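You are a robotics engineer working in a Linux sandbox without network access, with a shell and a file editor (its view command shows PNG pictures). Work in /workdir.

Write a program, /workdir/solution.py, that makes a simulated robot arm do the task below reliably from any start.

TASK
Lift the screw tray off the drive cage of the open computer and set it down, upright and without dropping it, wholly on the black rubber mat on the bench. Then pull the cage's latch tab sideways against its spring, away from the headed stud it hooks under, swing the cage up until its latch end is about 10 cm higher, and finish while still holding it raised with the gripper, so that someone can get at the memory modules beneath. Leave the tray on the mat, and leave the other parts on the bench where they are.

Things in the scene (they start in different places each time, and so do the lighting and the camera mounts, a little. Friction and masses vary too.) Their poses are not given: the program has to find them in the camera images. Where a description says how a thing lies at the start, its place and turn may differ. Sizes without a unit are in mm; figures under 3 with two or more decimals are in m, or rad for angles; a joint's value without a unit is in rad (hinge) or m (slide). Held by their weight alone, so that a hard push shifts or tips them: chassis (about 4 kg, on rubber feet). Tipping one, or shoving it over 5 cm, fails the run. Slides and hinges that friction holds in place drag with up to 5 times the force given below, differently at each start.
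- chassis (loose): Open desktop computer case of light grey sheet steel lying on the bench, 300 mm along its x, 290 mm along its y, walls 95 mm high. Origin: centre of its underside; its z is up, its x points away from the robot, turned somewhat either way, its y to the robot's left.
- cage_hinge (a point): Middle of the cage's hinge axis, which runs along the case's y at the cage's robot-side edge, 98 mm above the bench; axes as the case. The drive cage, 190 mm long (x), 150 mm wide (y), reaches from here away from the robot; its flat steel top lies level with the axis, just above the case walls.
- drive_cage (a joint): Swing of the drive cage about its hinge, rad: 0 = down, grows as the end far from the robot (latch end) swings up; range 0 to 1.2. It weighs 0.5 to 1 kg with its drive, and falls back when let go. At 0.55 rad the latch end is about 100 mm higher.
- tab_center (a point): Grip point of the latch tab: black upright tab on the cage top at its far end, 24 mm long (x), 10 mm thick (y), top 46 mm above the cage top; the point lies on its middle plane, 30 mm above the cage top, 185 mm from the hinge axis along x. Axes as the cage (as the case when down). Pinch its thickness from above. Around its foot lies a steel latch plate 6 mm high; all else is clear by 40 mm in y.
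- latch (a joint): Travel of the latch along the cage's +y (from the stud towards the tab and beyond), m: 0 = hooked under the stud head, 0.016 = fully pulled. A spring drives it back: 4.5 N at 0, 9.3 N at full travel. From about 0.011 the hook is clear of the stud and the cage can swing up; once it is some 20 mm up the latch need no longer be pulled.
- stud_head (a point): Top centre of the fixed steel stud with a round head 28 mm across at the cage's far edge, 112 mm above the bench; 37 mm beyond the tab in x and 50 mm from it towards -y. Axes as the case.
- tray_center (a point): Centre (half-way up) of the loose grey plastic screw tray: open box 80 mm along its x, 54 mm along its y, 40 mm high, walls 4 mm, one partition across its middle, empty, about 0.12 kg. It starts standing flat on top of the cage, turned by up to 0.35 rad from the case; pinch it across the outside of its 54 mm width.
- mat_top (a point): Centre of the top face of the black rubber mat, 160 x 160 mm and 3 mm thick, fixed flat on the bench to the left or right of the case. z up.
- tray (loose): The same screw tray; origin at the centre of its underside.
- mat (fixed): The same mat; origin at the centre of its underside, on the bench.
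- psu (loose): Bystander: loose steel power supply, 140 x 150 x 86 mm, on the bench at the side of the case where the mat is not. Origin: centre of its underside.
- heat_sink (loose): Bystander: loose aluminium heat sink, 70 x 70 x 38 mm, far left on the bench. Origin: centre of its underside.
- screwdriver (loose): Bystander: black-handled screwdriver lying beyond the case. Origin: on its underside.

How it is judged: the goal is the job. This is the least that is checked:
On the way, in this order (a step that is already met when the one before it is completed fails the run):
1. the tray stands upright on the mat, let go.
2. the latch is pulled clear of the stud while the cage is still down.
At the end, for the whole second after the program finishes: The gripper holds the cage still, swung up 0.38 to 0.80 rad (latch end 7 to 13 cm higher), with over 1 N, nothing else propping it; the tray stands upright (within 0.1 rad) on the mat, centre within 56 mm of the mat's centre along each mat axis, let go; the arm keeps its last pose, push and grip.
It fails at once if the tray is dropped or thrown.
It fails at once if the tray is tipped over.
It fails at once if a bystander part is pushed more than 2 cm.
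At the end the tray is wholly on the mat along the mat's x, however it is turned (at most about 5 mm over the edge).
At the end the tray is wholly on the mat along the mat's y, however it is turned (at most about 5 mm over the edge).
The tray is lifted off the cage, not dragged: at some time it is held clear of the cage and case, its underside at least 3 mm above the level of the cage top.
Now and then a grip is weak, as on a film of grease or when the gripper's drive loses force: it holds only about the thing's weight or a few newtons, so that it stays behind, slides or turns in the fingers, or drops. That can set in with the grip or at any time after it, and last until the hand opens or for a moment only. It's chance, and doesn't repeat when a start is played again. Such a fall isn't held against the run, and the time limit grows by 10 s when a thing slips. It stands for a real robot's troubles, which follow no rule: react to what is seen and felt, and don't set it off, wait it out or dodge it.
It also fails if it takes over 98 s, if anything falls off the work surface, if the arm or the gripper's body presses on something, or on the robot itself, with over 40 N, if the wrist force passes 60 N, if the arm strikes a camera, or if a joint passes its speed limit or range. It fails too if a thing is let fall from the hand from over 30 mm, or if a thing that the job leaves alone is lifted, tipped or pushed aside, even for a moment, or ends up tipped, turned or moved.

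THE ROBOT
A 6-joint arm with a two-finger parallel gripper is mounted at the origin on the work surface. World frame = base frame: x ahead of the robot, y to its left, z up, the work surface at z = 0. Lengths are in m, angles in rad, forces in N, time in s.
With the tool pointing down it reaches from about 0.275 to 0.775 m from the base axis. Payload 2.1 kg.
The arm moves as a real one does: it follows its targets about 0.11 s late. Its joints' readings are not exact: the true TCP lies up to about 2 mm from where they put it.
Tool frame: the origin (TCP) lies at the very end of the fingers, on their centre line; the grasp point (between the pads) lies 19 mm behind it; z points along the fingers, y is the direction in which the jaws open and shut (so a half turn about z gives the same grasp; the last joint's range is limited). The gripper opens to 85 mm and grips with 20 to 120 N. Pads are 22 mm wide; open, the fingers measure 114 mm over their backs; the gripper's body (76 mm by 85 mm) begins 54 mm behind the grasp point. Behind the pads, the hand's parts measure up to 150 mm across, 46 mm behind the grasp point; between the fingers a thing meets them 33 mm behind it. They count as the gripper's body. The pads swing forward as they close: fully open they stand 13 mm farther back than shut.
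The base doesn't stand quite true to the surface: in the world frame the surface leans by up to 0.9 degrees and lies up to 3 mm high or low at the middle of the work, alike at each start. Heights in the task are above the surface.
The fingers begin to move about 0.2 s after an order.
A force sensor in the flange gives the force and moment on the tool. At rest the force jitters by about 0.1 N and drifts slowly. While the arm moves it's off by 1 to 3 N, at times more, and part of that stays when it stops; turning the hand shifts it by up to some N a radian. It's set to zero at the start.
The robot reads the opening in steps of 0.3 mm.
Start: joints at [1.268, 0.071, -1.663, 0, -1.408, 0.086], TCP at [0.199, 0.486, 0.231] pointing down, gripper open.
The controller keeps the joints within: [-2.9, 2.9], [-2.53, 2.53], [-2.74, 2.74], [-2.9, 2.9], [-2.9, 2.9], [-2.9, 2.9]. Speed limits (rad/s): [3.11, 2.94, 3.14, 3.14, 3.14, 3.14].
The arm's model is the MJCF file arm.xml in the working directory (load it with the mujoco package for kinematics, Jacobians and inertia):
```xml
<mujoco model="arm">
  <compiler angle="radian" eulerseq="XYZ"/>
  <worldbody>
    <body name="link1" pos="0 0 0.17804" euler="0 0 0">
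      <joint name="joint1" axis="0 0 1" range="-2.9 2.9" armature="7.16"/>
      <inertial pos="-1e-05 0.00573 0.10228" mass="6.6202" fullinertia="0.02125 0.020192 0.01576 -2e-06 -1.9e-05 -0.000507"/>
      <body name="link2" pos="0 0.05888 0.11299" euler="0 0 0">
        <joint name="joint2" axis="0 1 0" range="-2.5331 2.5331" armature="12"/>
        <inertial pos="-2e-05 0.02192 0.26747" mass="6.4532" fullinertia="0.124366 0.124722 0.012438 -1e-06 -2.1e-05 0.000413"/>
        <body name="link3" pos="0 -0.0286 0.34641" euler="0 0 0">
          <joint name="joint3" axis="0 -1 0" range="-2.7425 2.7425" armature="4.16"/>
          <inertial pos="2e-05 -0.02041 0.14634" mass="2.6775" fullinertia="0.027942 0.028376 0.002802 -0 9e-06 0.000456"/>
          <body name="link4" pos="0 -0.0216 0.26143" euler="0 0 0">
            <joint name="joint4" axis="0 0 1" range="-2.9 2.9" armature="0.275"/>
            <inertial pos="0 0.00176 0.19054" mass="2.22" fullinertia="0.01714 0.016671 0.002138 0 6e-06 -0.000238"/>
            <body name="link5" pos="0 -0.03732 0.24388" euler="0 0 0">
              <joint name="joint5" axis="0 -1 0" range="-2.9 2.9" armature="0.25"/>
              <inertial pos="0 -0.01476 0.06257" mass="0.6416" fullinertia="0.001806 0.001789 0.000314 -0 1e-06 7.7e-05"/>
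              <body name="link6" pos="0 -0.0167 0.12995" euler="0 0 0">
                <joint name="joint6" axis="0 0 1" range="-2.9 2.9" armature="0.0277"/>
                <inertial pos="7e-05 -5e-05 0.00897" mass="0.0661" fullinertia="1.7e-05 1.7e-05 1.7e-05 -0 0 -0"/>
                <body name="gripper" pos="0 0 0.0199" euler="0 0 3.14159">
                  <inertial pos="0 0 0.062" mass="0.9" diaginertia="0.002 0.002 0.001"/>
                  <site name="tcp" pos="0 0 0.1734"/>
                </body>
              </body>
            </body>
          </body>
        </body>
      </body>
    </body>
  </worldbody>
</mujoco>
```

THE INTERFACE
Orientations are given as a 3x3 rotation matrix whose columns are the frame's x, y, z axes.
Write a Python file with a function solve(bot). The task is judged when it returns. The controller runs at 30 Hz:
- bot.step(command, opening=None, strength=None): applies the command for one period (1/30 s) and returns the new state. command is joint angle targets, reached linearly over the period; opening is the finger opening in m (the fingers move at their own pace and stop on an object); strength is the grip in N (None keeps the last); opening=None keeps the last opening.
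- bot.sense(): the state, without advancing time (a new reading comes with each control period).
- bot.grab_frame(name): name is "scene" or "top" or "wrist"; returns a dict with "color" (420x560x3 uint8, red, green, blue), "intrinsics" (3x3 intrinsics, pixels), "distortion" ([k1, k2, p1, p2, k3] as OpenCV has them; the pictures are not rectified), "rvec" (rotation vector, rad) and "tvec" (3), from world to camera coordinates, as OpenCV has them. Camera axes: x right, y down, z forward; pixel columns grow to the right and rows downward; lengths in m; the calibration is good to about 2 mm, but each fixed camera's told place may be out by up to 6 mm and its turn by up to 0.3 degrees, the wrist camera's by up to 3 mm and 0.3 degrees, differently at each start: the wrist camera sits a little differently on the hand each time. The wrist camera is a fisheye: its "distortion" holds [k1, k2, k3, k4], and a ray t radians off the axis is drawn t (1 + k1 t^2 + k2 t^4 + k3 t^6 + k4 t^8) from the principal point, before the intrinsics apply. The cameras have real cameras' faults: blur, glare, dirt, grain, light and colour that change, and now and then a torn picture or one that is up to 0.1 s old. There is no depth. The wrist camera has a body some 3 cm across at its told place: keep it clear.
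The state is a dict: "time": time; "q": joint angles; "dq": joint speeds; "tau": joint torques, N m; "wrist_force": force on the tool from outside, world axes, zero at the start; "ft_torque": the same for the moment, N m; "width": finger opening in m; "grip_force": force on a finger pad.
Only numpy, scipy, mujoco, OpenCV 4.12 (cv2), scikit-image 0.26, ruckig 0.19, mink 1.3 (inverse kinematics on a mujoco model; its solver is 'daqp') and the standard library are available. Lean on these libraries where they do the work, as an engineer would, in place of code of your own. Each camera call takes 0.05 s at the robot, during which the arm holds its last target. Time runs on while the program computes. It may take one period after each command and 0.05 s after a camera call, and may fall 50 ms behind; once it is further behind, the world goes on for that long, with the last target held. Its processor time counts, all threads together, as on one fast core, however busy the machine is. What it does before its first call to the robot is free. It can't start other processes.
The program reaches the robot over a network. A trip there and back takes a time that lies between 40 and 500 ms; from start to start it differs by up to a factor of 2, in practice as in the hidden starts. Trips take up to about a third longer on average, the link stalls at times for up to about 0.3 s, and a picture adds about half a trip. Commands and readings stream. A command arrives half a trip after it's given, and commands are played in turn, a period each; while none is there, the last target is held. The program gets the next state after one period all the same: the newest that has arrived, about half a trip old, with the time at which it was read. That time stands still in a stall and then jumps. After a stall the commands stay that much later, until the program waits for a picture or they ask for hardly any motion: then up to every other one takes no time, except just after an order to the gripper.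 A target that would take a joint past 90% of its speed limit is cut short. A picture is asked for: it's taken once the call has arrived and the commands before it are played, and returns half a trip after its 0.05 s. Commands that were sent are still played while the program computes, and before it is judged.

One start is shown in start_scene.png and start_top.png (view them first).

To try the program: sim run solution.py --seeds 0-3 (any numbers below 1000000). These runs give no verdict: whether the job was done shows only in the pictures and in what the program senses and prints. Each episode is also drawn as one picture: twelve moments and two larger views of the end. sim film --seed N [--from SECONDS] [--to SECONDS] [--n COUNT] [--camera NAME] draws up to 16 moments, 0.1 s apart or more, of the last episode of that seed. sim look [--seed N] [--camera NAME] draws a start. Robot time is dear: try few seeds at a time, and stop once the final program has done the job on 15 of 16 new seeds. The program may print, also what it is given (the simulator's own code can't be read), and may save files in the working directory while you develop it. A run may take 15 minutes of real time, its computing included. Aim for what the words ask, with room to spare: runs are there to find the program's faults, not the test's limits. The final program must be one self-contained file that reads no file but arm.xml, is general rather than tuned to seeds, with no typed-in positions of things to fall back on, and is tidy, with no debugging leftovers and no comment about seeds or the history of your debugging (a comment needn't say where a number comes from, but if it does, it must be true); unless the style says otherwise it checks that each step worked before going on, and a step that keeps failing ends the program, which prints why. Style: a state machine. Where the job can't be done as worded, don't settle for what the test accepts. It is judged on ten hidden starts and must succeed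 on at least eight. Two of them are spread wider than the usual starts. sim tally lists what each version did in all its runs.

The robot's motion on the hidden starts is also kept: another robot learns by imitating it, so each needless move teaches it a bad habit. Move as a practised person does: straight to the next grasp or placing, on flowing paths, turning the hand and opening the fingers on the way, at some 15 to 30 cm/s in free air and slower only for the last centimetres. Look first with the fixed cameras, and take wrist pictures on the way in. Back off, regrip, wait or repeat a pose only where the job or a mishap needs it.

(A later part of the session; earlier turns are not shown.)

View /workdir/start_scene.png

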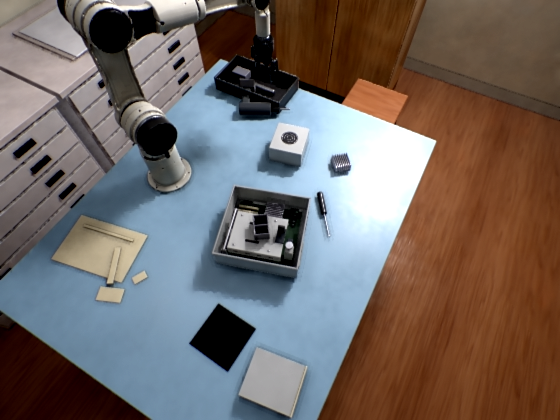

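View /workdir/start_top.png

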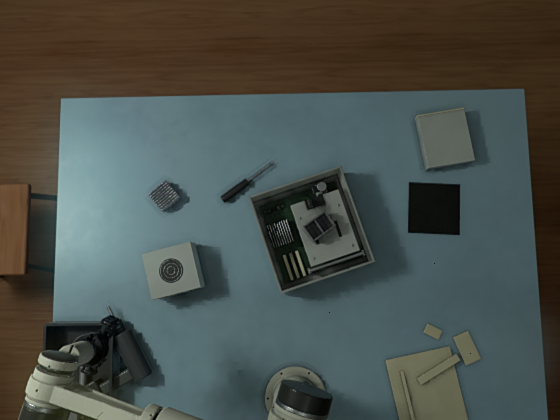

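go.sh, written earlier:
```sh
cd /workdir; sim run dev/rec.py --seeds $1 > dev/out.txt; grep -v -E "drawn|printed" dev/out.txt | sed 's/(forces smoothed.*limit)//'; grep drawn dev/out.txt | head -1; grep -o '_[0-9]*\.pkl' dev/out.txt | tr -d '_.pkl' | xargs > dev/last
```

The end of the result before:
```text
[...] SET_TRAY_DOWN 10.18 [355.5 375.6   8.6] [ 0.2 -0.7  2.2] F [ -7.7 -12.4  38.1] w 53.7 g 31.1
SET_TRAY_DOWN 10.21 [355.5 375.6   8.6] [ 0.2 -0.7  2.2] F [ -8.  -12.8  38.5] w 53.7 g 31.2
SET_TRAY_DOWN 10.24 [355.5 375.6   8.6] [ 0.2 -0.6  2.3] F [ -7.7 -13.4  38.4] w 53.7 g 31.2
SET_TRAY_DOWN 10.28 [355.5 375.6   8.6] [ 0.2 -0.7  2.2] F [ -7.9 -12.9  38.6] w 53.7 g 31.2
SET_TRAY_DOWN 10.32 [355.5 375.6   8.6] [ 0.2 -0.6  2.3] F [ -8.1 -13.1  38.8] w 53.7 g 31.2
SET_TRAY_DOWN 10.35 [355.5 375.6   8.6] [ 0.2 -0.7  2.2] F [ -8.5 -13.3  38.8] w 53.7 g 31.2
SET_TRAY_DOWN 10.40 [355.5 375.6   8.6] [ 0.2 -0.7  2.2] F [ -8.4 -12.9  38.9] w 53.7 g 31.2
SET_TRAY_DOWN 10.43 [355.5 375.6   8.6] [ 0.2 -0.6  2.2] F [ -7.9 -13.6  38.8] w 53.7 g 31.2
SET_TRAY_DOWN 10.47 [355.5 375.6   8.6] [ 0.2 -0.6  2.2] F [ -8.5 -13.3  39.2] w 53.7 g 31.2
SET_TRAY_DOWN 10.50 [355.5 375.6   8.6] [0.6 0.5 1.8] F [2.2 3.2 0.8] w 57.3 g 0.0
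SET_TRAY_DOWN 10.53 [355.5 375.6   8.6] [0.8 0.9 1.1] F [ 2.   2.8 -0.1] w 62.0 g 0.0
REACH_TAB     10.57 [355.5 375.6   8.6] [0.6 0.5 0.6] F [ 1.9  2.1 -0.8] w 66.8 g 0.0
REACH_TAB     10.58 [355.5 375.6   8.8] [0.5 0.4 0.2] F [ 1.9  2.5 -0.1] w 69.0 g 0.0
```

```bash
cd /workdir; PYTHONPATH=dev python - <<'E'
from ed import *
rep("TRAY_OPENING, TRAY_STRENGTH = 0.074, 25","TRAY_OPENING, TRAY_STRENGTH = 0.074, 20  # light, so that the tray gives way if pressed on the mat")
rep("> 0.5 * self.strength","> 0.7 * self.strength")
rep("TRAY_WIDTH / 2 - 0.0005, TRAY_HEIGHT","TRAY_WIDTH / 2 - 0.0003, TRAY_HEIGHT")
rep("MAT_EDGES = rectangle((0, 0), (MAT_HALF, MAT_HALF), 0, -1)","MAT_EDGES = rectangle((0, 0), np.full(2, MAT_HALF - 0.0006), 0, -1)  # the bright bench bleeds into its black")
between("    def lower_tray(","    def wholly_on_mat",'''    def lower_tray(self, underside, spot):
        """Stand the held tray on spot and let go; False, still gripping, if the grip gives way meanwhile.

        underside is where the tray's was seen, or None. If it was not seen, or has slid, the surface is felt for."""
        arm = self.arm
        start, was_firm = arm.force, arm.firm
        slips = lambda: not arm.holds(TRAY_WIDTH) or was_firm and not arm.firm
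        touches = lambda: arm.force[2] - start[2] > TOUCH_FORCE
        hang = MAX_HANG if underside is None else max(TRAY_GRIP_HEIGHT, arm.pose.p[2] - underside[2])
        down = Pose(spot + (hang + 0.0007) * UP, arm.target.R)
        via = [(down.p + np.r_[down.p[:2], arm.target.p[2]]) / 2]
        if not arm.move(down, via, APPROACH_SPEED, 0.3, slips):
            return False
        arm.settle(touches)
        lowest = Pose(spot + (TRAY_GRIP_HEIGHT - 0.003 * (underside is None)) * UP, arm.target.R)
        if hang > TRAY_GRIP_HEIGHT + 0.003 and not touches():
            arm.move(lowest, speed=0.004, abort=lambda: touches() or not arm.holds(TRAY_WIDTH))
        if not arm.holds(TRAY_WIDTH):
            return False
        arm.open_to(TRAY_OPENING)
        return True

    def lowering_failed(self):
        if self.arm.holds(TRAY_WIDTH):
            return self.failed("the grip gave way on the way down", self.state)
        return self.failed("the tray slipped out of the fingers", State.SEEK_TRAY)

    def set_tray_down(self):
        arm = self.arm
        view = arm.look("wrist")
        mat = sight_mat(view, self.mat)
        if mat is None and not self.failures[State.SET_TRAY_DOWN]:
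            return self.failed("the mat is not seen clearly", State.SET_TRAY_DOWN)
        self.mat = mat or self.mat
        self.tray = Pose.of(self.spot_on_mat(), arm.target.yaw)
        self.tray_last_at = self.tray.p
        if arm.holds(TRAY_WIDTH) and self.lower_tray(mat and sight_held_tray(view, 1), self.tray.p):
            return State.REACH_TAB
        return self.lowering_failed()

    def put_tray_back(self):
        view = self.arm.look("wrist")
        if self.arm.holds(TRAY_WIDTH) and self.lower_tray(sight_held_tray(view, -1), self.tray.p):
            return State.GRIP_TRAY
        return self.lowering_failed()

''')
rep("down = Pose(spot + (hang + 0.0007) * UP, arm.target.R)","down = Pose(np.r_[spot[:2], min(spot[2] + hang + 0.0007, arm.target.p[2])], arm.target.R)")
rep("CARRY_CLEARANCE =","MAX_HANG = 0.036  # any farther below the TCP, the tray's underside means it has left the pads\nCARRY_CLEARANCE =")
between("    def settle(","    def follow(",'''    def settle(self, enough=lambda: False):
        """Hold until the readings, which arrive late, show the arm at its target and at rest, or enough()."""
        self.wait(1.2, lambda: np.linalg.norm(self.pose.p - self.target.p) < 0.004
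                  and (enough() or np.abs(self.state["dq"]).max() < 0.01))

''')
save()
E
python dev/t6.py $(cat dev/last) 10348 10346 10350 10351 11205| cut -c1-48
cat > dev/inj_press.py <<'E'
_lt=Job.lower_tray
Job.lower_tray=lambda s,u,spot:_lt(s,u,spot-0.004*UP)
_sc=Job.swing_cage
def sc(s):
    if not hasattr(s,'once'):
        s.once=1;b=s.arm.bot;st=b.step
        def step(q,**kw):
            r=dict(st(q,**kw))
            if s.swing>0.3: s.weak=1
            if s.arm.width>0.02 and getattr(s,'weak',0): b.step=st
            if getattr(s,'weak',0): r['grip_force']=8.
            return r
        b.step=step
    return _sc(s)
Job.swing_cage=sc
E
cat > dev/inj_drop.py <<'E'
# lets go for a moment in mid-carry and in mid-swing
def tamper(s,kw):
    j=s.job;n=j.state.name;c=s.__dict__.setdefault('c',Counter());c[n]+=1
    for name,k,w in(('CARRY_TRAY',DROP,0.060),('SWING_CAGE',32,0.02)):
        if n==name and c[n]==k: s.back=len(s.log)+7;return dict(opening=w)
    if getattr(s,'back',-1)==len(s.log) and not kw: return dict(opening=0.)
    return kw
Rec.tamper=tamper
E
python dev/mk.py dev/inj_press.py; sh dev/go.sh 13; python dev/sm.py $(cat dev/last)
echo DROP=36 > dev/d.py; python dev/mk.py dev/d.py dev/inj_drop.py; sh dev/go.sh 14-15; python dev/sm.py $(cat dev/last)
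```

```text
16076 contact-mat 6.4 [-1.4  0.5 -8. ] [0.23 0.2
16078 contact-mat 6.9 [-1.1  0.7 -8.4] [0.14 0.2
16080 contact-mat 5.7 [-0.7 -1.6 -8.3] [0.19 0.2
16082 contact-mat 6.4 [-1.5  1.7 -7.2] [0.08 0.1
17047 contact-mat 6.3 [-4.3 -0.8 -7.8] [0.03 0.0
17050 contact-mat 9.4 [-1.4  0.3 -8.7] [0.34 0.3
10348 contact-mat 6.3 [-2.3 -1.  -8.4] [0.03 0.0
10346 contact-mat 5.9 [-1.7 -0.7 -7.1] [0.02 0.0
10350 contact-mat 6.9 [-1.3 -0.1 -7.7] [0.14 0.2
10351 contact-mat 6.8 [-3.9 -0.8 -8.3] [0.06 0.0
11205  [-1.3 -1.1 -8.4] [0.17 0.25 0.22 0.25 0.3
seed 13: ran (30.85 s, 0.42 s of it while the program computed)
  peaks : {'wrist_N': 24.74, 'joint_speed': 0.23}
    18.0 s, SWING_CAGE: the grip went weak on lifting; going to CHECK_CAGE.
    18.9 s, CHECK_CAGE: the tab is not held securely; going to LOWER_CAGE.
    Done: the tray is on the mat and the cage is held up at 0.56 rad.
    /workdir/data/r18580_21594.pkl
1 run
seed 13 drawn, picture: /workdir/pics/film_31_13.png
== 21594 []
 GRIP_TRAY        4.1-  5.8 min [-0.7 -0.9 -0.4] max [1.  0.6 9.1] end [ 0.3 -0.3  3.7] zmin 106.6
 CARRY_TRAY       5.9-  8.1 min [-1.2 -3.5 -3. ] max [1.5 0.7 9.9] end [ 0.7 -0.8  0.3] zmin 53.3
 SET_TRAY_DOWN    8.1- 10.9 min [-9.9 -5.1 -0.6] max [ 1.1  0.7 33.8] end [-2.8 -1.6  8.3] zmin 11.5
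 REACH_TAB       10.9- 13.1 min [-0.8 -1.5 -0.8] max [1.2 1.8 2.2] end [ 0.2 -1.2  1.5] zmin 11.6
 GRIP_TAB        14.2- 15.8 min [-1.7 -4.9 -0.9] max [0.8 1.1 4.3] end [-0.6 -3.   2.4] zmin 112.1
 PULL_LATCH      15.8- 16.9 min [-2.  -8.6 -1. ] max [ 3.6 -4.2  3.7] end [ 0.8 -8.1  0.5] zmin 112.1
 SWING_CAGE      16.9- 18.0 min [ 0.3 -9.5 -7.8] max [ 3.9 -8.2  0.7] end [ 2.4 -8.9 -7.2] zmin 112.1
 CHECK_CAGE      18.0- 18.9 min [ 1.1 -9.3 -7.2] max [ 3.2 -8.6 -6.5] end [ 1.4 -9.3 -7. ] zmin 174.0
 LOWER_CAGE      18.9- 21.8 min [-2.6 -9.9 -6.9] max [4.3 0.7 9.2] end [ 0.3 -1.4  0.6] zmin 112.1
 LEAVE_TAB       21.8- 22.6 min [-0.8 -0.3 -1.7] max [1.  0.6 0.3] end [-0.4 -0.1 -1.3] zmin 112.1
 GRIP_TAB        23.6- 25.3 min [-0.6 -5.1 -0.4] max [0.9 0.7 8.2] end [ 0.1 -3.2  4.1] zmin 111.6
 PULL_LATCH      25.4- 26.4 min [-1.  -9.7  0.4] max [ 2.8 -4.2  5.7] end [ 0.6 -9.2  2.8] zmin 111.6
 SWING_CAGE      26.4- 28.3 min [ 0.4 -9.7 -7.8] max [ 4.9 -7.8  2.9] end [ 1.2 -9.4 -6.3] zmin 111.6
 CHECK_CAGE      28.3- 29.2 min [ 0.9 -9.9 -6.7] max [ 2.7 -8.5 -5.1] end [ 2.6 -9.6 -5.4] zmin 208.1
seed 14: ran (34.21 s, 0.62 s of it while the program computed)
  peaks : {'wrist_N': 12.36, 'joint_speed': 0.57}
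    7.3 s, CARRY_TRAY: the grip went weak on lifting; going to PUT_TRAY_BACK.
    8.0 s, PUT_TRAY_BACK: the tray slipped out of the fingers; going to SEEK_TRAY.
    25.4 s, SWING_CAGE: the tab slipped out of the fingers; going to LEAVE_TAB.
    Done: the tray is on the mat and the cage is held up at 0.56 rad.
    /workdir/data/r18608_22630.pkl
seed 15: ran (32.08 s, 0.97 s of it while the program computed)
  peaks : {'wrist_N': 11.07, 'joint_speed': 0.36}
    7.1 s, CARRY_TRAY: the tray slipped out of the fingers; going to SEEK_TRAY.
    23.5 s, SWING_CAGE: the tab slipped out of the fingers; going to LEAVE_TAB.
    Done: the tray is on the mat and the cage is held up at 0.57 rad.
    /workdir/data/r18607_22629.pkl
2 run
seed 14 drawn, picture: /workdir/pics/film_33_14.png
== 22630 []
 GRIP_TRAY        3.7-  5.3 min [-1.  -1.7 -0.7] max [0.5 0.5 5. ] end [-0.2 -0.6  2. ] zmin 106.2
 CARRY_TRAY       5.3-  7.3 min [-1.8 -1.3 -2.6] max [1.1 1.3 6.5] end [-0.6  0.2 -0.1] zmin 106.2
 PUT_TRAY_BACK    7.4-  7.5 min [-0.7  0.1 -0.3] max [0.1 1.7 1.5] end [-0.3  1.2  0.9] zmin 147.3
 SEEK_TRAY        8.0-  8.3 min [-0.3  0.8  0.1] max [0.2 1.3 0.6] end [-0.1  1.1  0.3] zmin 147.3
 GRIP_TRAY       11.5- 13.1 min [-0.8 -1.  -0.8] max [1.3 0.7 3.5] end [1.  0.5 1.7] zmin 8.3
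 CARRY_TRAY      13.2- 15.4 min [-1.7 -1.5 -3.2] max [ 1.3  2.5 11.4] end [ 0.4  0.7 -1.2] zmin 8.4
 SET_TRAY_DOWN   15.4- 18.0 min [-0.5 -0.8 -0.7] max [1.1 1.3 1.6] end [-0.1  0.6  1.4] zmin 14.9
 REACH_TAB       18.0- 20.3 min [-1.2 -0.6 -0.8] max [1.  1.8 2.1] end [0.3 0.3 0.4] zmin 15.0
 GRIP_TAB        21.2- 22.8 min [-1.8 -5.  -1.5] max [0.9 1.  3.3] end [-0.7 -3.4  1.2] zmin 111.7
 PULL_LATCH      22.8- 23.8 min [-1.8 -9.8 -2. ] max [ 1.  -4.2  1.8] end [ 0.2 -9.5 -1.7] zmin 111.7
 SWING_CAGE      23.8- 25.4 min [ -0.5 -10.   -5.7] max [ 3.4 -8.5 -0.9] end [-0.2 -9.1 -5.3] zmin 111.7
 LEAVE_TAB       25.4- 26.6 min [-2.5 -9.8 -5.9] max [ 3.9  0.7 -0.1] end [-1.   0.4 -0.8] zmin 179.7
 GRIP_TAB        27.3- 29.1 min [-1.  -4.1 -0.9] max [0.6 1.2 1.9] end [ 0.2 -1.5 -0.2] zmin 121.2
 PULL_LATCH      29.1- 30.1 min [-0.1 -9.4 -3.3] max [ 1.5 -4.1  0.7] end [ 0.3 -8.9 -3.1] zmin 121.2
 SWING_CAGE      30.1- 31.9 min [ -1.9 -11.2  -4.3] max [ 1.1 -8.8 -2.1] end [ -1.4 -11.1  -3.9] zmin 121.3
 CHECK_CAGE      31.9- 32.6 min [ -1.5 -12.   -3.8] max [ -1.1 -10.4  -2.4] end [ -1.5 -11.9  -2.5] zmin 209.6
== 22629 [('SEEK_TRAY', 'scene')]
 GRIP_TRAY        3.4-  5.1 min [-1.2 -4.2 -0.9] max [ 1.   1.6 13.5] end [-0.4 -0.9  7.6] zmin 107.6
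 CARRY_TRAY       5.1-  7.1 min [-1.6 -3.  -3.5] max [0.9 2.6 5.9] end [-1.2 -1.9 -0. ] zmin 107.6
 SEEK_TRAY        7.1-  7.4 min [-1.9 -1.5  0.1] max [-0.3  0.   1.3] end [-1.  -0.1  1.3] zmin 136.0
 GRIP_TRAY       10.8- 12.4 min [-2.6 -2.  -0.6] max [ 0.8  0.4 15.2] end [-1.2 -0.9  6.3] zmin 11.7
 CARRY_TRAY      12.4- 13.8 min [-3.1 -2.8 -2.9] max [1.  0.1 9.6] end [ 0.2 -0.3 -1. ] zmin 11.7
 SET_TRAY_DOWN   13.9- 16.2 min [-0.5 -1.3 -0.5] max [0.7 0.9 1.5] end [ 0.3 -0.7  0.8] zmin 15.7
 REACH_TAB       16.3- 18.7 min [-1.4 -1.6 -0.7] max [1.  1.5 2.4] end [ 0.2 -0.9  1.6] zmin 15.7
 GRIP_TAB        19.4- 20.9 min [-1.2 -6.7 -0.8] max [1.3 0.4 5. ] end [-0.1 -3.   1.8] zmin 112.7
 PULL_LATCH      21.0- 22.0 min [-2.1 -9.2  1.9] max [-0.1 -5.9  3.6] end [-0.7 -8.9  2.5] zmin 112.7
 SWING_CAGE      22.0- 23.5 min [ -0.9 -10.1  -6.5] max [ 4.7 -8.2  2.6] end [ 3.2 -9.5 -5. ] zmin 112.7
 LEAVE_TAB       23.6- 24.8 min [-0.9 -9.9 -5. ] max [4.4 0.3 1.2] end [0.8 0.1 0.4] zmin 180.7
 GRIP_TAB        25.5- 27.0 min [-0.8 -4.7 -1.7] max [1.9 0.8 1.6] end [ 0.9 -3.2 -0.7] zmin 121.6
 PULL_LATCH      27.0- 28.0 min [  1.2 -10.   -4.5] max [ 2.6 -4.6 -0. ] end [ 2.5 -9.7 -3.9] zmin 121.6
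 SWING_CAGE      28.0- 29.8 min [  0.8 -10.4  -6. ] max [ 3.2 -8.4 -3. ] end [  1.6 -10.1  -3.5] zmin 121.7
 CHECK_CAGE      29.8- 30.5 min [  1.2 -10.5  -3.4] max [ 2.2 -9.5 -2.4] end [ 2.1 -9.7 -2.5] zmin 209.8
```

View /workdir/pics/film_33_14.png

```bash
cd /workdir; sed -i "s/v=View(r\['f'\],fk(r\['s'\]\['q'\]),r\['s'\]\['width'\])/v=view(r)/" dev/t3.py; python dev/t3.py 22630 22629 | grep -v "^[SCP]"
```

View /workdir/pics/a.png

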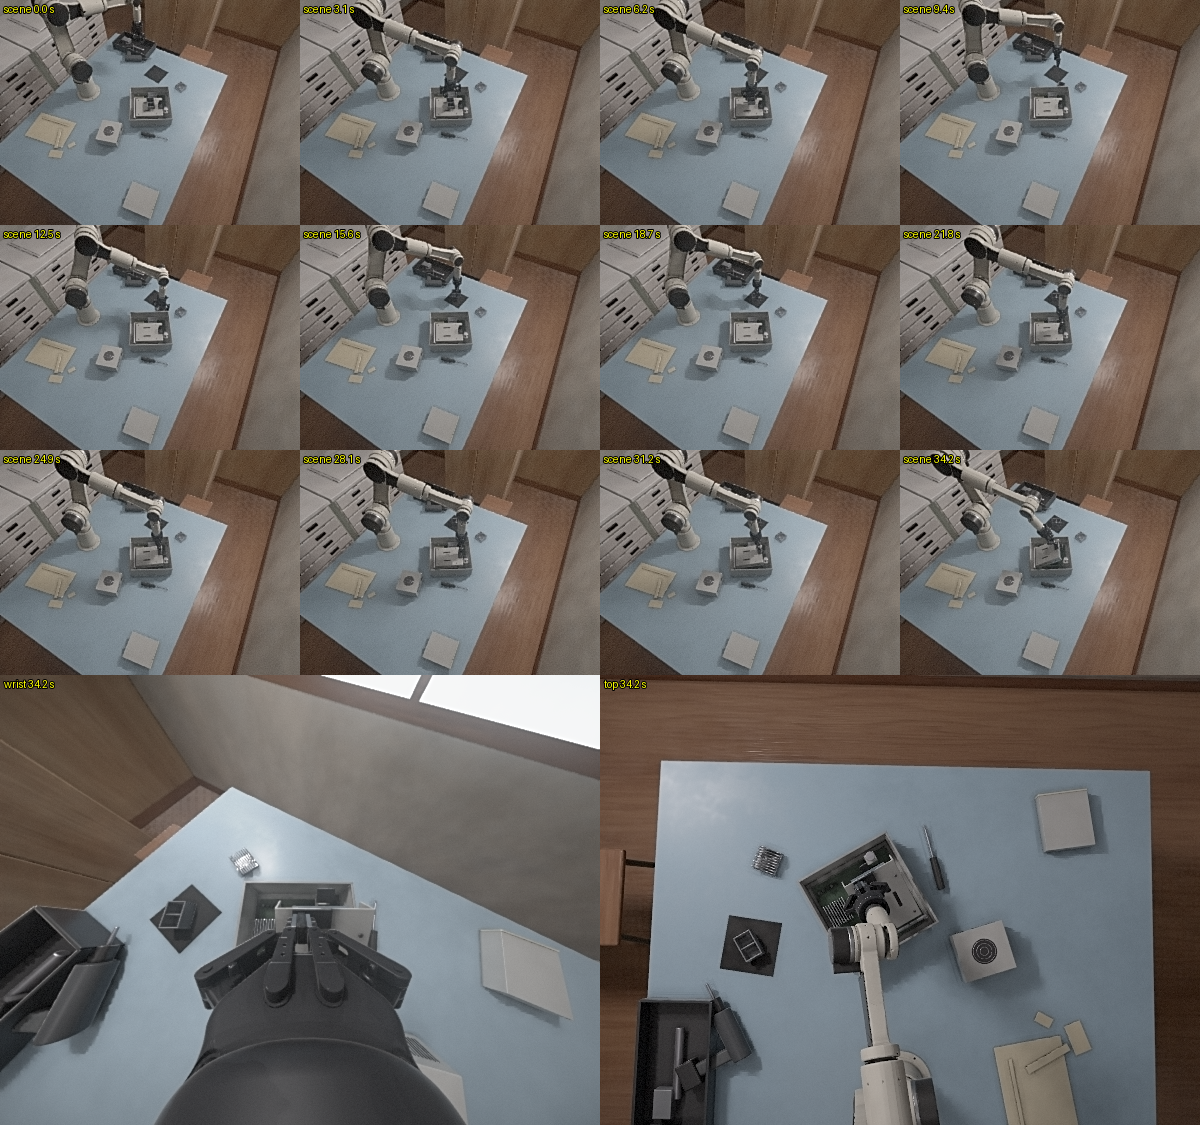

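```text
held [-0.8844 -0.9788 -7.091 ] [0.3889 0.4517 0.0053] [0.391  0.4497 0.0063]
pads [-0.0016  0.0006  0.0001] 0.6497502326965332
pads [-0.0003  0.0003  0.0005] 0.6427898406982422
swing 0.5582115488485956
held [-0.3141  1.8627 -6.6733] [0.4586 0.4829 0.0065] [0.4589 0.4821 0.0077]
pads [-0.0002 -0.0027 -0.0005] 0.6826902627944946
pads [-0.0003  0.0002 -0.    ] 0.6857442855834961
swing 0.5696219918128115
```

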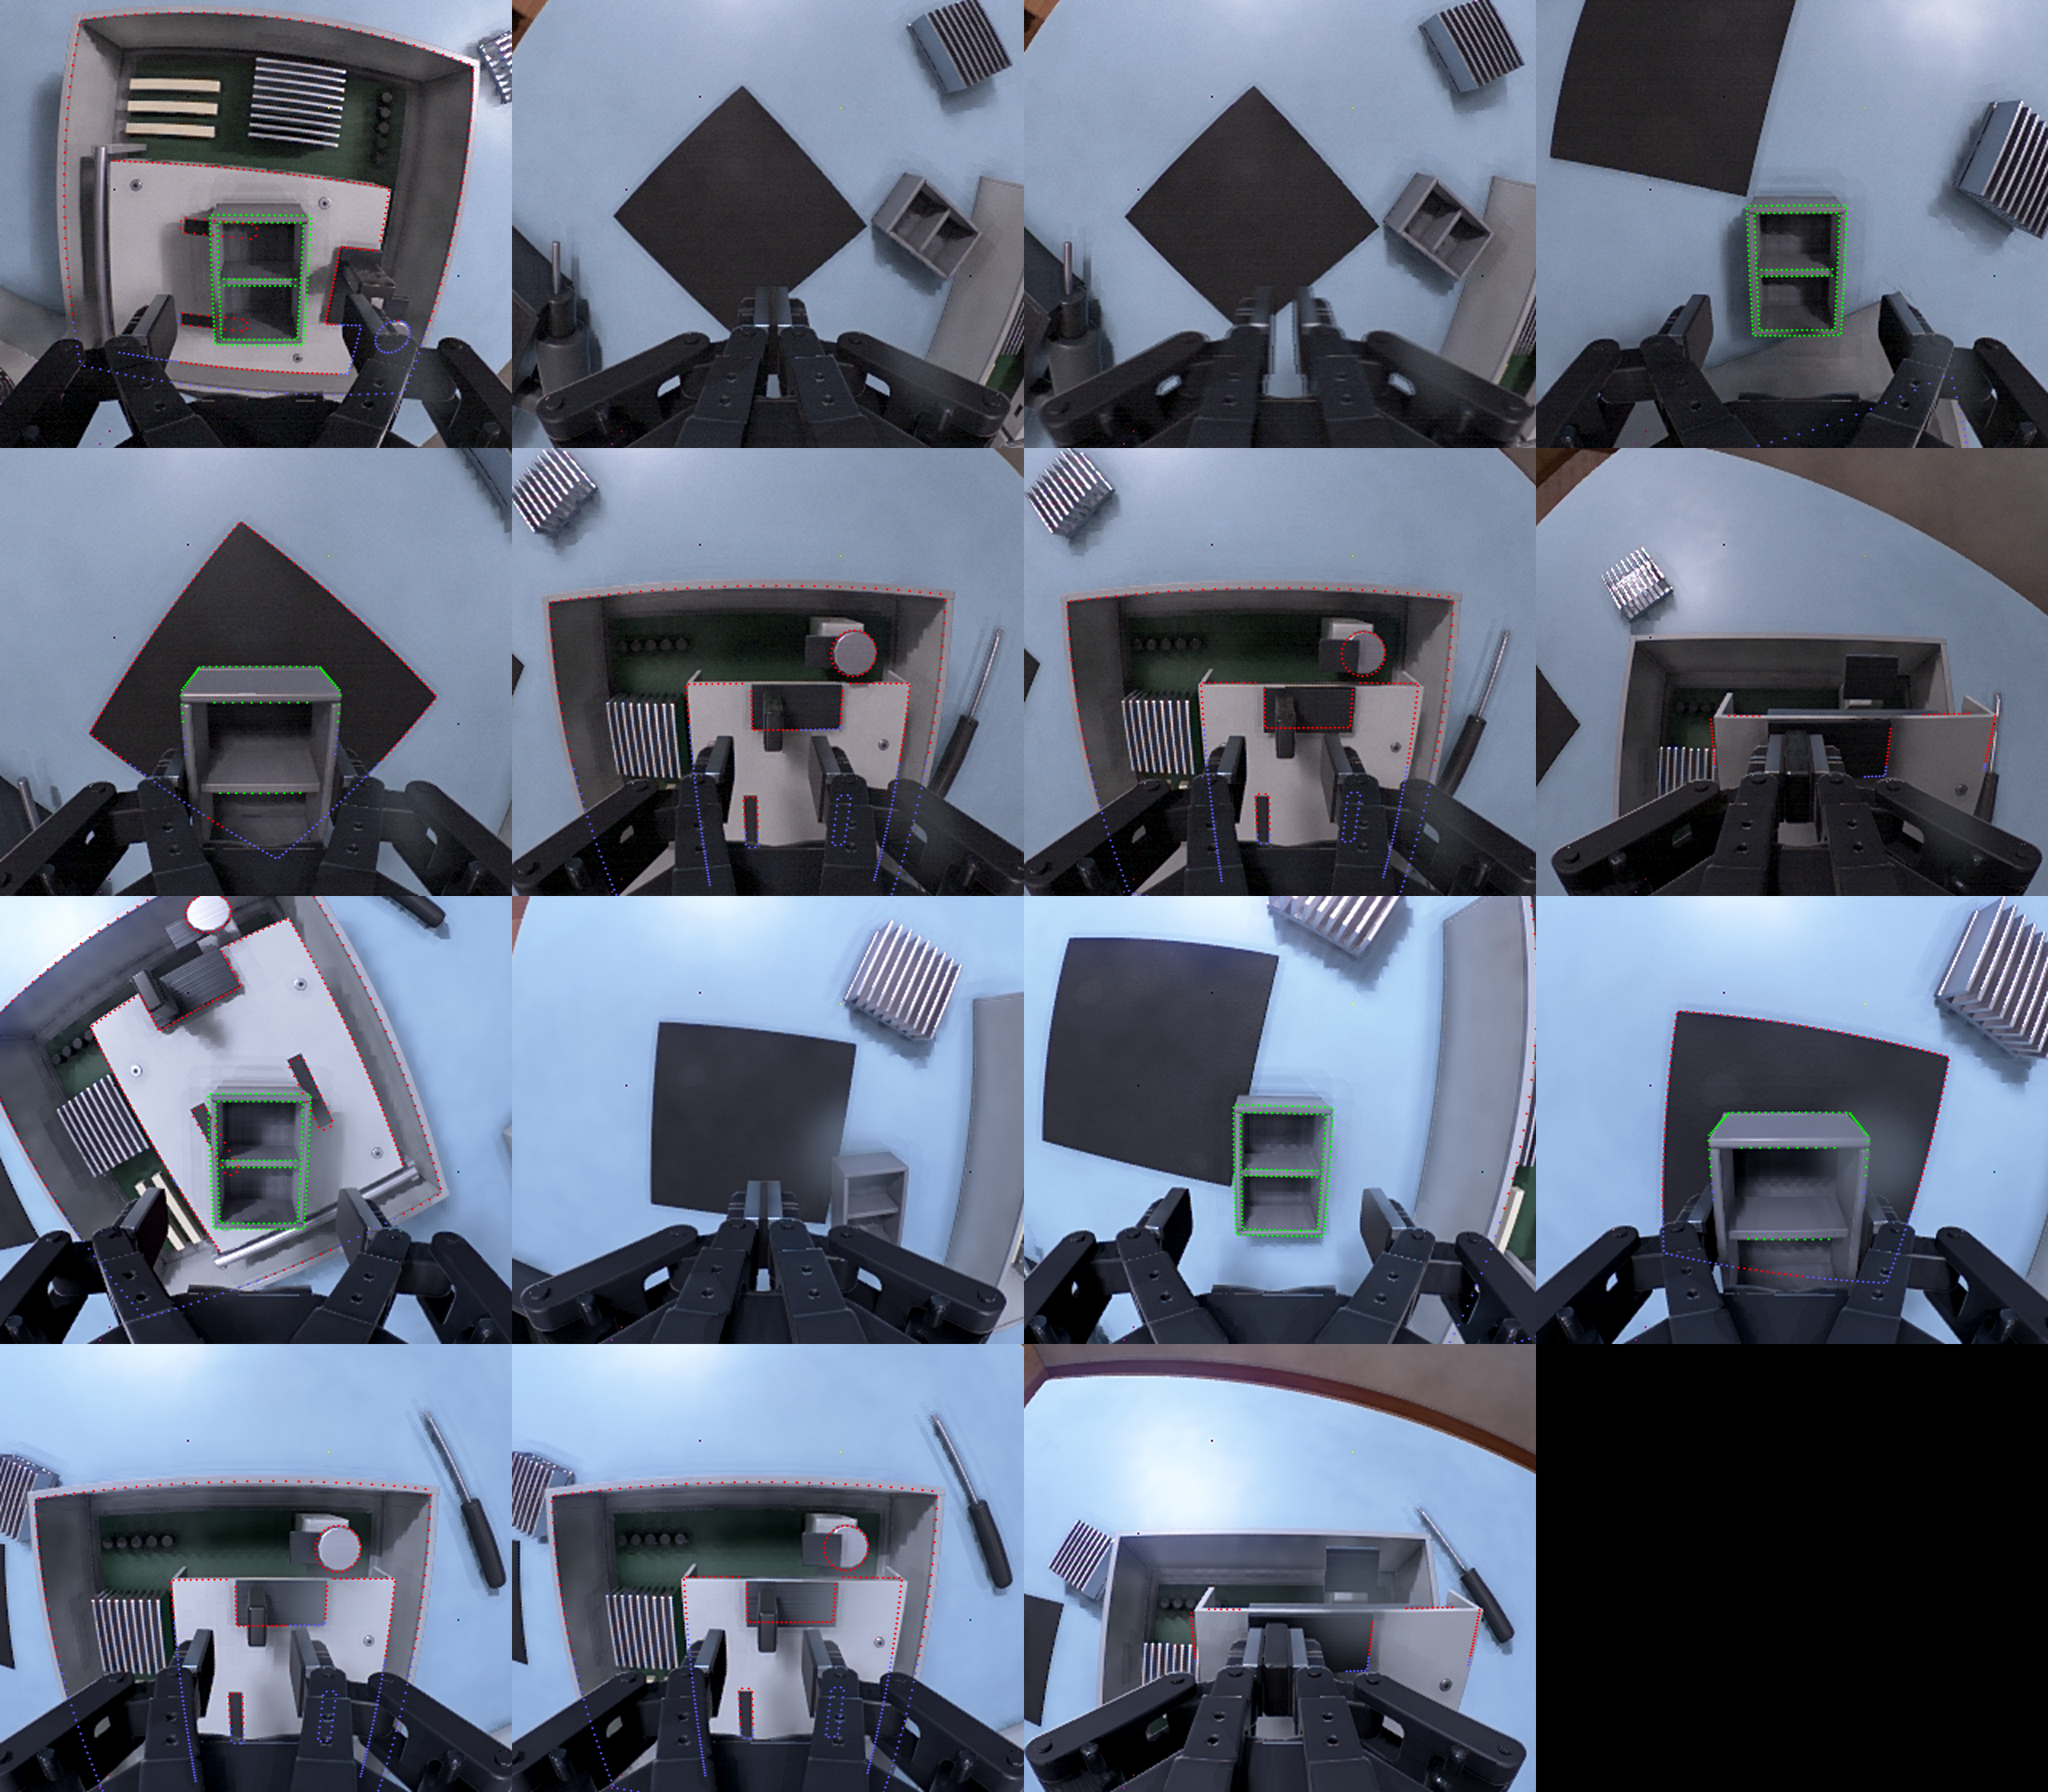

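```bash
cd /workdir; PYTHONPATH=dev python - <<'E'
from ed import *
rep('''        hang = MAX_HANG if underside is None else max(TRAY_GRIP_HEIGHT, arm.pose.p[2] - underside[2])
''','''        hang = MAX_HANG if underside is None else arm.pose.p[2] - underside[2]
        as_gripped = hang < TRAY_GRIP_HEIGHT + 0.003
        if as_gripped:
            hang = TRAY_GRIP_HEIGHT
''')
rep('''        if hang > TRAY_GRIP_HEIGHT + 0.003 and not touches():
            arm.move(lowest, speed=0.004,''','''        if not as_gripped and not touches():
            arm.move(lowest, speed=0.003,''')
rep('''        if arm.holds(TRAY_WIDTH):
            return self.failed("the grip went weak on lifting", State.PUT_TRAY_BACK)''','''        if arm.holds(TRAY_WIDTH) and np.linalg.norm((arm.target.p - here)[:2]) < 0.05:
            return self.failed("the grip went weak on lifting", State.PUT_TRAY_BACK)''')
save()
E
cat > dev/t7.py <<'E'
from lg import *
import solution as S
S.TRAY_SCORE=-1
R=Counter();A={}
def add(k,v): A.setdefault(k,[]).append(v)
for fn in sorted(glob.glob('/workdir/data/r*.pkl')):
  if '11208' in fn or '8254' in fn: continue
  F=pickle.load(open(fn,'rb'))['fr'];last=F[-1];mat=Pose(*last['mat']);h=Pose(*last['hinge'])
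  for r in F:
    v=view(r);st=r['state']
    if st=='SURVEY':
      th=Pose.of(-CASE_CENTRE)
      c,sc=v.search(placed(COMPUTER_EDGES,th),np.array([.525,0,.098]),.28,np.arange(-1.2,1.21,.06),.005);add('case score',sc);hh,su=v.refine(COMPUTER_EDGES,c@th,FLAT_SPREAD,(3,2));add('case sup',su)
      al=lambda p:(gap_to_case(h,p)>.05)&(np.linalg.norm(p,axis=-1)<.825)
      m,sc=v.search(MAT_EDGES,np.array([.525,0,.003]),.6,np.arange(0,np.pi/2,.1),.007,al);add('mat score',sc)
      add('mat false',v.search(MAT_EDGES,np.array([.525,0,.003]),.6,np.arange(0,np.pi/2,.1),.007,lambda p:al(p)&(np.linalg.norm(p-m.p,axis=-1)>.2))[1])
      add('tray top',find_tray(v,hh(CAGE_MIDDLE),.07)[1])
      add('F empty mat',find_tray(v,mat.p,.025,np.array([-.1,0,.1]))[1])
      add('F bench top',find_tray(v,np.r_[(mat.p+h(CASE_CENTRE))[:2]/2,mat.p[2]],.18,allowed=lambda p:gap_to_case(h,p)>.022)[1])
    if st=='SIGHT_TRAY':
      add('tray wrist',find_tray(v,r['tray'][0],.03)[1])
      if r['tray'][0][2]>.05: add('F bench wrist',find_tray(v,np.r_[(mat.p+h(CASE_CENTRE))[:2]/2,mat.p[2]],.18,allowed=lambda p:gap_to_case(h,p)>.022)[1])
    if st=='SIGHT_TAB':
      t=Pose(*r['tray']);add('on mat '+r['cam'],find_tray(v,np.r_[t.p[:2],mat.p[2]],.025,t.yaw+np.array([-.1,0,.1]))[1])
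      add('F cage '+r['cam'],find_tray(v,h(CAGE_MIDDLE),.08)[1])
      if r['cam']=='wrist':
        d,su=v.fit(lambda d:placed(pad_edges(v.width),v.hand@Pose.of(d)),[.002,.002,.001],(6,3,2),False);add('pad sup',su);add('pad x',d[0]*1000);add('pad y',d[1]*1000);add('pad z',d[2]*1000)
        f=v.fit;sup=[]
        def g(*a,**k): x=f(*a,**k);sup.append(x[1]);return x
        v.fit=g;sight_cage(v,Pose(*r['hinge']),.012);add('cage sup',max(sup));add('down-up',sup[0]-sup[1])
    if st=='CHECK_CAGE' and 'ce' in r:
        f=v.fit;sup=[]
        def g(*a,**k): x=f(*a,**k);sup.append(x[1]);return x
        v.fit=g;a=sight_swing(v,h,r['swing']);add('swing sup',max(sup));add('swing 2nd',max(sup[2:]));add('slide',np.nan if a is None else r['swing']-a)
for k,v in A.items(): print('%-14s'%k,np.round(np.sort(v),2))
E
python dev/t7.py
```

```text
case score     [0.71 0.71 0.72 0.72 0.74 0.75 0.75 0.75 0.78 0.79 0.79 0.8  0.84 0.86 0.87]
case sup       [0.8  0.87 0.88 0.9  0.9  0.9  0.9  0.93 0.93 0.94 0.94 0.96 0.96 0.97 0.98]
mat score      [0.83 0.9  0.9  0.91 0.91 0.92 0.92 0.92 0.92 0.93 0.93 0.93 0.93 0.93 0.93]
mat false      [0.48 0.5  0.5  0.51 0.51 0.51 0.51 0.51 0.52 0.53 0.53 0.54 0.55 0.56 0.57]
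tray top       [0.55 0.57 0.61 0.64 0.64 0.65 0.66 0.66 0.66 0.67 0.68 0.69 0.69 0.71 0.72]
F empty mat    [0.03 0.06 0.06 0.06 0.06 0.07 0.07 0.07 0.08 0.08 0.08 0.11 0.12 0.12 0.14]
F bench top    [0.32 0.34 0.34 0.34 0.34 0.36 0.37 0.37 0.37 0.37 0.37 0.38 0.38 0.4  0.41]
tray wrist     [0.59 0.61 0.67 0.67 0.69 0.69 0.69 0.69 0.69 0.7  0.71 0.71 0.72 0.72 0.72 0.73 0.74]
F bench wrist  [0.21 0.26 0.26 0.34 0.35 0.35 0.37 0.37 0.37 0.38 0.38 0.39 0.39 0.4  0.45]
on mat wrist   [0.   0.   0.   0.   0.   0.   0.   0.   0.15 0.38 0.5  0.51 0.53 0.53 0.67 0.67 0.68 0.68]
F cage wrist   [0.18 0.2  0.22 0.22 0.22 0.23 0.23 0.23 0.23 0.23 0.24 0.24 0.25 0.25 0.25 0.25 0.26 0.26]
pad sup        [0.83 0.88 0.94 0.98 1.   1.   1.   1.   1.   1.   1.   1.   1.   1.   1.   1.   1.   1.  ]
pad x          [-2.49 -2.25 -1.88 -1.61 -1.61 -1.2  -0.93 -0.64 -0.63 -0.43 -0.34 -0.3  -0.24 -0.23 -0.08 -0.04  0.67  1.86]
pad y          [-2.65 -1.65 -1.49 -0.54 -0.44 -0.06 -0.04  0.15  0.29  0.46  0.62  0.76  0.92  1.17  1.44  1.45  1.46  1.66]
pad z          [-1.04 -0.59 -0.53 -0.53 -0.36 -0.31 -0.14 -0.07 -0.03  0.1   0.1   0.18  0.34  0.48  0.52  0.71  0.89  0.99]
cage sup       [0.68 0.69 0.7  0.7  0.71 0.71 0.71 0.72 0.72 0.73 0.73 0.74 0.74 0.75 0.75 0.76 0.77 0.78]
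down-up        [-0.13 -0.09 -0.08 -0.06 -0.05 -0.02 -0.01 -0.01 -0.01 -0.01  0.    0.    0.01  0.01  0.01  0.03  0.09  0.16]
on mat top     [0.57 0.64 0.66 0.67 0.68 0.7  0.72 0.75 0.77 0.78]
F cage top     [0.27 0.27 0.28 0.28 0.3  0.3  0.31 0.32 0.33 0.36]
swing sup      [0.55 0.69 0.7  0.73 0.75 0.76 0.78 0.82 0.87 0.9 ]
swing 2nd      [0.24 0.28 0.28 0.3  0.34 0.34 0.36 0.36 0.39 0.43]
slide          [-0.01 -0.01 -0.01 -0.    0.    0.    0.01  0.01  0.01   nan]
```

```bash
cd /workdir; PYTHONPATH=dev python - <<'E'
from ed import *
rep("TRAY_SCORE = 0.45\n","")
rep("mat if score > 0.6 and","mat if score > 0.66 and")
between("def find_tray(view","def sight_cage",'''def find_tray(view, near, radius, least=0.4, yaws=np.arange(0, np.pi, 0.1), allowed=None):
    """The tray standing upright at the height of near (None if it scores under least), and its score."""
    tray, score = view.search(TRAY_EDGES, near, radius, yaws, 0.002, allowed)
    if score < least:
        return None, score
    return view.refine(TRAY_EDGES, tray, FLAT_SPREAD, (2, 2))[0], score


''')
rep("find_tray(view, self.hinge(CAGE_MIDDLE), 0.08),","find_tray(view, self.hinge(CAGE_MIDDLE), 0.08, 0.45),")
rep("0.18, allowed=beside_case),","0.18, 0.5, allowed=beside_case),")
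rep('''            tray, _ = max(find_tray(view, self.hinge(CAGE_MIDDLE), 0.08, 0.45),
                          find_tray(view, np.r_[self.tray_last_at[:2], self.mat.p[2]], 0.18, 0.5, allowed=beside_case),
                          key=lambda match: match[1])
''','''            tray = (find_tray(view, self.hinge(CAGE_MIDDLE), 0.08, 0.45)
                    or find_tray(view, np.r_[self.tray_last_at[:2], self.mat.p[2]], 0.18, 0.5, allowed=beside_case))
''')
rep('''(None if it scores under least), and its score."""''','''; None if the match scores under least."""''')
rep("near ; None","near; None")
rep('''    if score < least:
        return None, score
    return view.refine(TRAY_EDGES, tray, FLAT_SPREAD, (2, 2))[0], score
''','''    return view.refine(TRAY_EDGES, tray, FLAT_SPREAD, (2, 2))[0] if score > least else None
''')
rep("0.07)[0] or self.tray","0.07) or self.tray")
rep("tray, _ = find_tray(view, near, 0.03)","tray = find_tray(view, near, 0.03, 0.45)")
between("    def sees_tray_on_mat","    def sight_tab",'''    def sees_tray_on_mat(self, view):
        """Whether the tray stands upright where it was left."""
        yaws = self.tray.yaw + np.array([-0.1, 0, 0.1])
        return find_tray(view, self.tray.p, 0.02, 0.35, yaws) is not None

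''')
between("def sight_cage","    def edges_at",'''def sight_cage(view, hinge, radius, has_moved=False):
    """Hinge frame and the resting cage's swing from a close wrist picture; None if unconvincing."""
''')
between("    fits = []\n    for angle, freedom","def sight_pads",'''    fits = []
    for angle, freedom in [(0.0, 1e-4)] + [(ON_STUD_ANGLE, 0.002)] * has_moved:
        d, support = view.fit(edges_at(start, angle), [0.005, 0.005, 0.003, 0.003, 0.003, 0.02, freedom])
        fits.append((support, start.nudged(d), angle + d[6]))
    support, hinge, angle = max(fits, key=lambda fit: fit[0])
    return (hinge, angle) if support > 0.5 else None


''')
rep("ON_STUD_ANGLE = 0.06","ON_STUD_ANGLE = 0.055")
rep("sight_cage(view, self.hinge, 0.012)","sight_cage(view, self.hinge, 0.012, self.cage_has_moved)")
rep("        self.rest_angle = 0.0 ","        self.cage_has_moved = False\n        self.rest_angle = 0.0 ")
rep("    return angle if support > 0.6 else None","    return angle if support > 0.5 else None")
rep("self.slide > 0.05","self.slide > 0.03")
rep("self.wait(1.2, lambda","self.wait(1.5, lambda")
rep('''        self.state = self.bot.sense()
        view =''','''        self.state = self.bot.sense()
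        self.wait(0.5, lambda: np.abs(self.state["dq"]).max() < 0.04)  # in case the readings have stalled
        view =''')
rep('''    @property
    def firm(self):''','''    def has_lost(self, width):
        return self.width < width - 0.005

    @property
    def firm(self):''')
rep('''        via = [grasp.p + rise * UP for rise in (0.06, 0.04) if grasp.p[2] + rise < arm.target.p[2]]
''','''        via = [grasp.p + rise * UP for rise in (0.06, 0.04) if grasp.p[2] + rise < arm.target.p[2]]
        room = np.linalg.norm(self.hinge([TAB_X - 0.012, TAB_Y, 0]) - self.tray.p)  # for the finger next to the tab
        arm.grip(np.clip(2 * (room - 0.020), TRAY_WIDTH + 0.010, TRAY_OPENING))
''')
between("    def swing_cage(","    def leave_tab",'''    def swing_cage(self):
        arm = self.arm
        caught = lambda: -self.load()[2] > CAUGHT_FORCE or np.linalg.norm(self.load()) > 2 * CAUGHT_FORCE
        self.cage_has_moved = True
        if self.swing_to(RAISED_ANGLE, 0.12, lambda: caught() or not self.has_tab):
            return State.CHECK_CAGE
        if arm.has_lost(TAB_THICKNESS):
            return self.failed("the tab slipped out of the fingers", State.LEAVE_TAB)
        if caught():
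            if -self.load()[1] < 10:  # no more than the spring is felt: the latch has travel left
                self.pull += 0.002
            return self.failed("the cage is caught", State.LOWER_CAGE)
        return self.failed("the grip went weak on lifting", State.CHECK_CAGE)

    def check_cage(self):
        arm = self.arm
        angle = sight_swing(arm.look("wrist"), self.hinge, self.swing)
        self.slide = 0.0 if angle is None else self.swing - angle
        arm.step()
        if arm.has_lost(TAB_THICKNESS):
            return self.failed("the tab slipped out of the fingers", State.LEAVE_TAB)
        if not self.has_tab or self.slide > 0.03:
            return self.failed("the tab is not held securely", State.LOWER_CAGE)
        if angle is None and not self.failures[State.CHECK_CAGE]:  # after a second look, the grip is evidence enough
            return self.failed("the cage is not seen clearly", State.CHECK_CAGE)
        return State.DONE if self.swing > RAISED_ANGLE - 0.01 else State.SWING_CAGE

    def lower_cage(self):
        """Set the cage down, ease the latch back and let go, for a fresh grip."""
        arm = self.arm
        self.swing_to(self.rest_angle + max(self.slide, 0), 0.06,
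                      lambda: arm.has_lost(TAB_THICKNESS) or self.load()[2] > BUMP_FORCE)
        if not arm.has_lost(TAB_THICKNESS):
            arm.move(self.on_tab(TAB_GRIP_HEIGHT, self.swing, TAB_BIAS), speed=0.05, acceleration=0.3)
            arm.open_to(TAB_OPENING)
        return State.LEAVE_TAB

''')
rep("        if not (arm.holds(TAB_THICKNESS) and arm.firm):","        if not self.has_tab:")
rep("    def load(self):",'''    @property
    def has_tab(self):
        return self.arm.holds(TAB_THICKNESS) and self.arm.firm

    def load(self):''')
save()
E
cat > dev/t8.py <<'E'
from lg import *
def boxd(P,lo,hi): return np.linalg.norm(np.maximum(np.maximum(lo-P,P-hi),0),axis=-1).min()
g=np.mgrid[-1:1.1:.25,-1:1.1:.25].reshape(2,-1).T
for fn in sorted(glob.glob('/workdir/data/r*.pkl'))[-int(sys.argv[1]):]:
  if '11208' in fn or '8254' in fn: continue
  o=pickle.load(open(fn,'rb'));F=o['fr'];h=Pose(*F[-1]['hinge']);hi=h.inverse();out={}
  for st,q,kw,s,p,R in o['log']:
    a=hi@fk(s['q']);w=s['width']/2
    hand=np.vstack([np.c_[g*[.02,.075],np.full(len(g),-.062)],np.c_[g*[.011,w+.0145],np.zeros(len(g))]]);m=lambda k,v:out.__setitem__(k,min(out.get(k,1),v))
    tab=(np.array([.173,.015,0]),np.array([.197,.025,.046]));case=(np.array([-.033,-.105,-.1]),np.array([.267,.185,-.003]))
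    if st=='CARRY_TRAY':
      T=np.vstack([np.c_[g*[.04,.027],np.full(len(g),z)] for z in(.006,-.01,-.03)]);m('tray-tab',boxd(a(T),*tab))
      if gap_to_case(h,fk(s['q']).p)>0: m('tray-case',boxd(a(T),*case));m('slid-case',boxd(a(T+[0,0,.028]),*case))
    if st in('GRIP_TRAY','REACH_TAB','REACH_TRAY'): m('hand-tab',boxd(a(hand),*tab))
    if st in('SET_TRAY_DOWN','REACH_TAB'): m('hand-case',boxd(a(hand),*case))
  sup=[]
  for r in F:
    if r['state']=='SIGHT_TAB' and r['cam']=='wrist':
      v=view(r);f=v.fit;u=[]
      def gg(*a,**k): x=f(*a,**k);u.append(round(float(x[1]),2));return x
      v.fit=gg;sight_cage(v,Pose(*r['hinge']),.012,True);sup.append(u)
  print(fn[-9:-4],{k:round(v*1000) for k,v in out.items()},sup,np.round([np.abs(r['s']['dq']).max() for r in F if r['cam']=='wrist'],3))
E
python dev/t8.py 20
```

```text
_8255 {'hand-tab': 28, 'tray-tab': 66, 'tray-case': 67, 'slid-case': 39, 'hand-case': 77} [[0.73, 0.54]] [0.007 0.003 0.007 0.001]
10346 {'hand-tab': 40, 'tray-tab': 48, 'tray-case': 66, 'slid-case': 38, 'hand-case': 88} [[0.68, 0.51]] [0.005 0.006 0.004 0.001]
10348 {'hand-tab': 39, 'tray-tab': 48, 'tray-case': 66, 'slid-case': 38, 'hand-case': 88} [[0.71, 0.5]] [0.005 0.002 0.003 0.001]
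10351 {'hand-tab': 30, 'tray-tab': 34, 'tray-case': 66, 'slid-case': 38, 'hand-case': 89} [[0.7, 0.52]] [0.005 0.003 0.003 0.   ]
10350 {'hand-tab': 42, 'tray-tab': 36, 'tray-case': 65, 'slid-case': 37, 'hand-case': 80} [[0.68, 0.51]] [0.004 0.004 0.005 0.    0.001]
11205 {'hand-tab': 27, 'tray-tab': 48, 'tray-case': 67, 'slid-case': 39, 'hand-case': 38} [[0.72, 0.51]] [0.004 0.004 0.005 0.001]
16078 {'hand-tab': 47, 'tray-tab': 29, 'tray-case': 65, 'slid-case': 37, 'hand-case': 92} [[0.65, 0.41]] [0.003 0.003 0.003 0.001]
16076 {'hand-tab': 45, 'tray-tab': 86, 'tray-case': 66, 'slid-case': 38, 'hand-case': 82} [[0.75, 0.45]] [0.002 0.005 0.004 0.001]
16080 {'hand-tab': 41, 'tray-tab': 34, 'tray-case': 66, 'slid-case': 38, 'hand-case': 90} [[0.73, 0.57]] [0.007 0.004 0.007 0.001]
16082 {'hand-tab': 45, 'tray-tab': 87, 'tray-case': 65, 'slid-case': 37, 'hand-case': 78} [[0.7, 0.41]] [0.005 0.006 0.003 0.001]
17047 {'hand-tab': 42, 'tray-tab': 34, 'tray-case': 64, 'slid-case': 36, 'hand-case': 70} [[0.73, 0.54]] [0.005 0.002 0.004 0.001]
17050 {'hand-tab': 49, 'tray-tab': 32, 'tray-case': 65, 'slid-case': 37, 'hand-case': 79} [[0.69, 0.52]] [0.003 0.004 0.005 0.001]
21594 {'hand-tab': 47, 'tray-tab': 64, 'tray-case': 65, 'slid-case': 37, 'hand-case': 55} [[0.71, 0.6], [0.77, 0.62]] [0.005 0.002 0.002 0.002 0.002 0.   ]
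22629 {'hand-tab': 41, 'tray-tab': 49, 'tray-case': 70, 'slid-case': 46, 'hand-case': 88} [[0.7, 0.48], [0.62, 0.72]] [0.005 0.002 0.004 0.007 0.004 0.006 0.001]
22630 {'hand-tab': 4, 'tray-tab': 27, 'tray-case': 9, 'slid-case': 9, 'hand-case': 87} [[0.73, 0.6], [0.65, 0.76]] [0.003 0.002 0.001 0.002 0.005 0.003 0.004 0.001]
```

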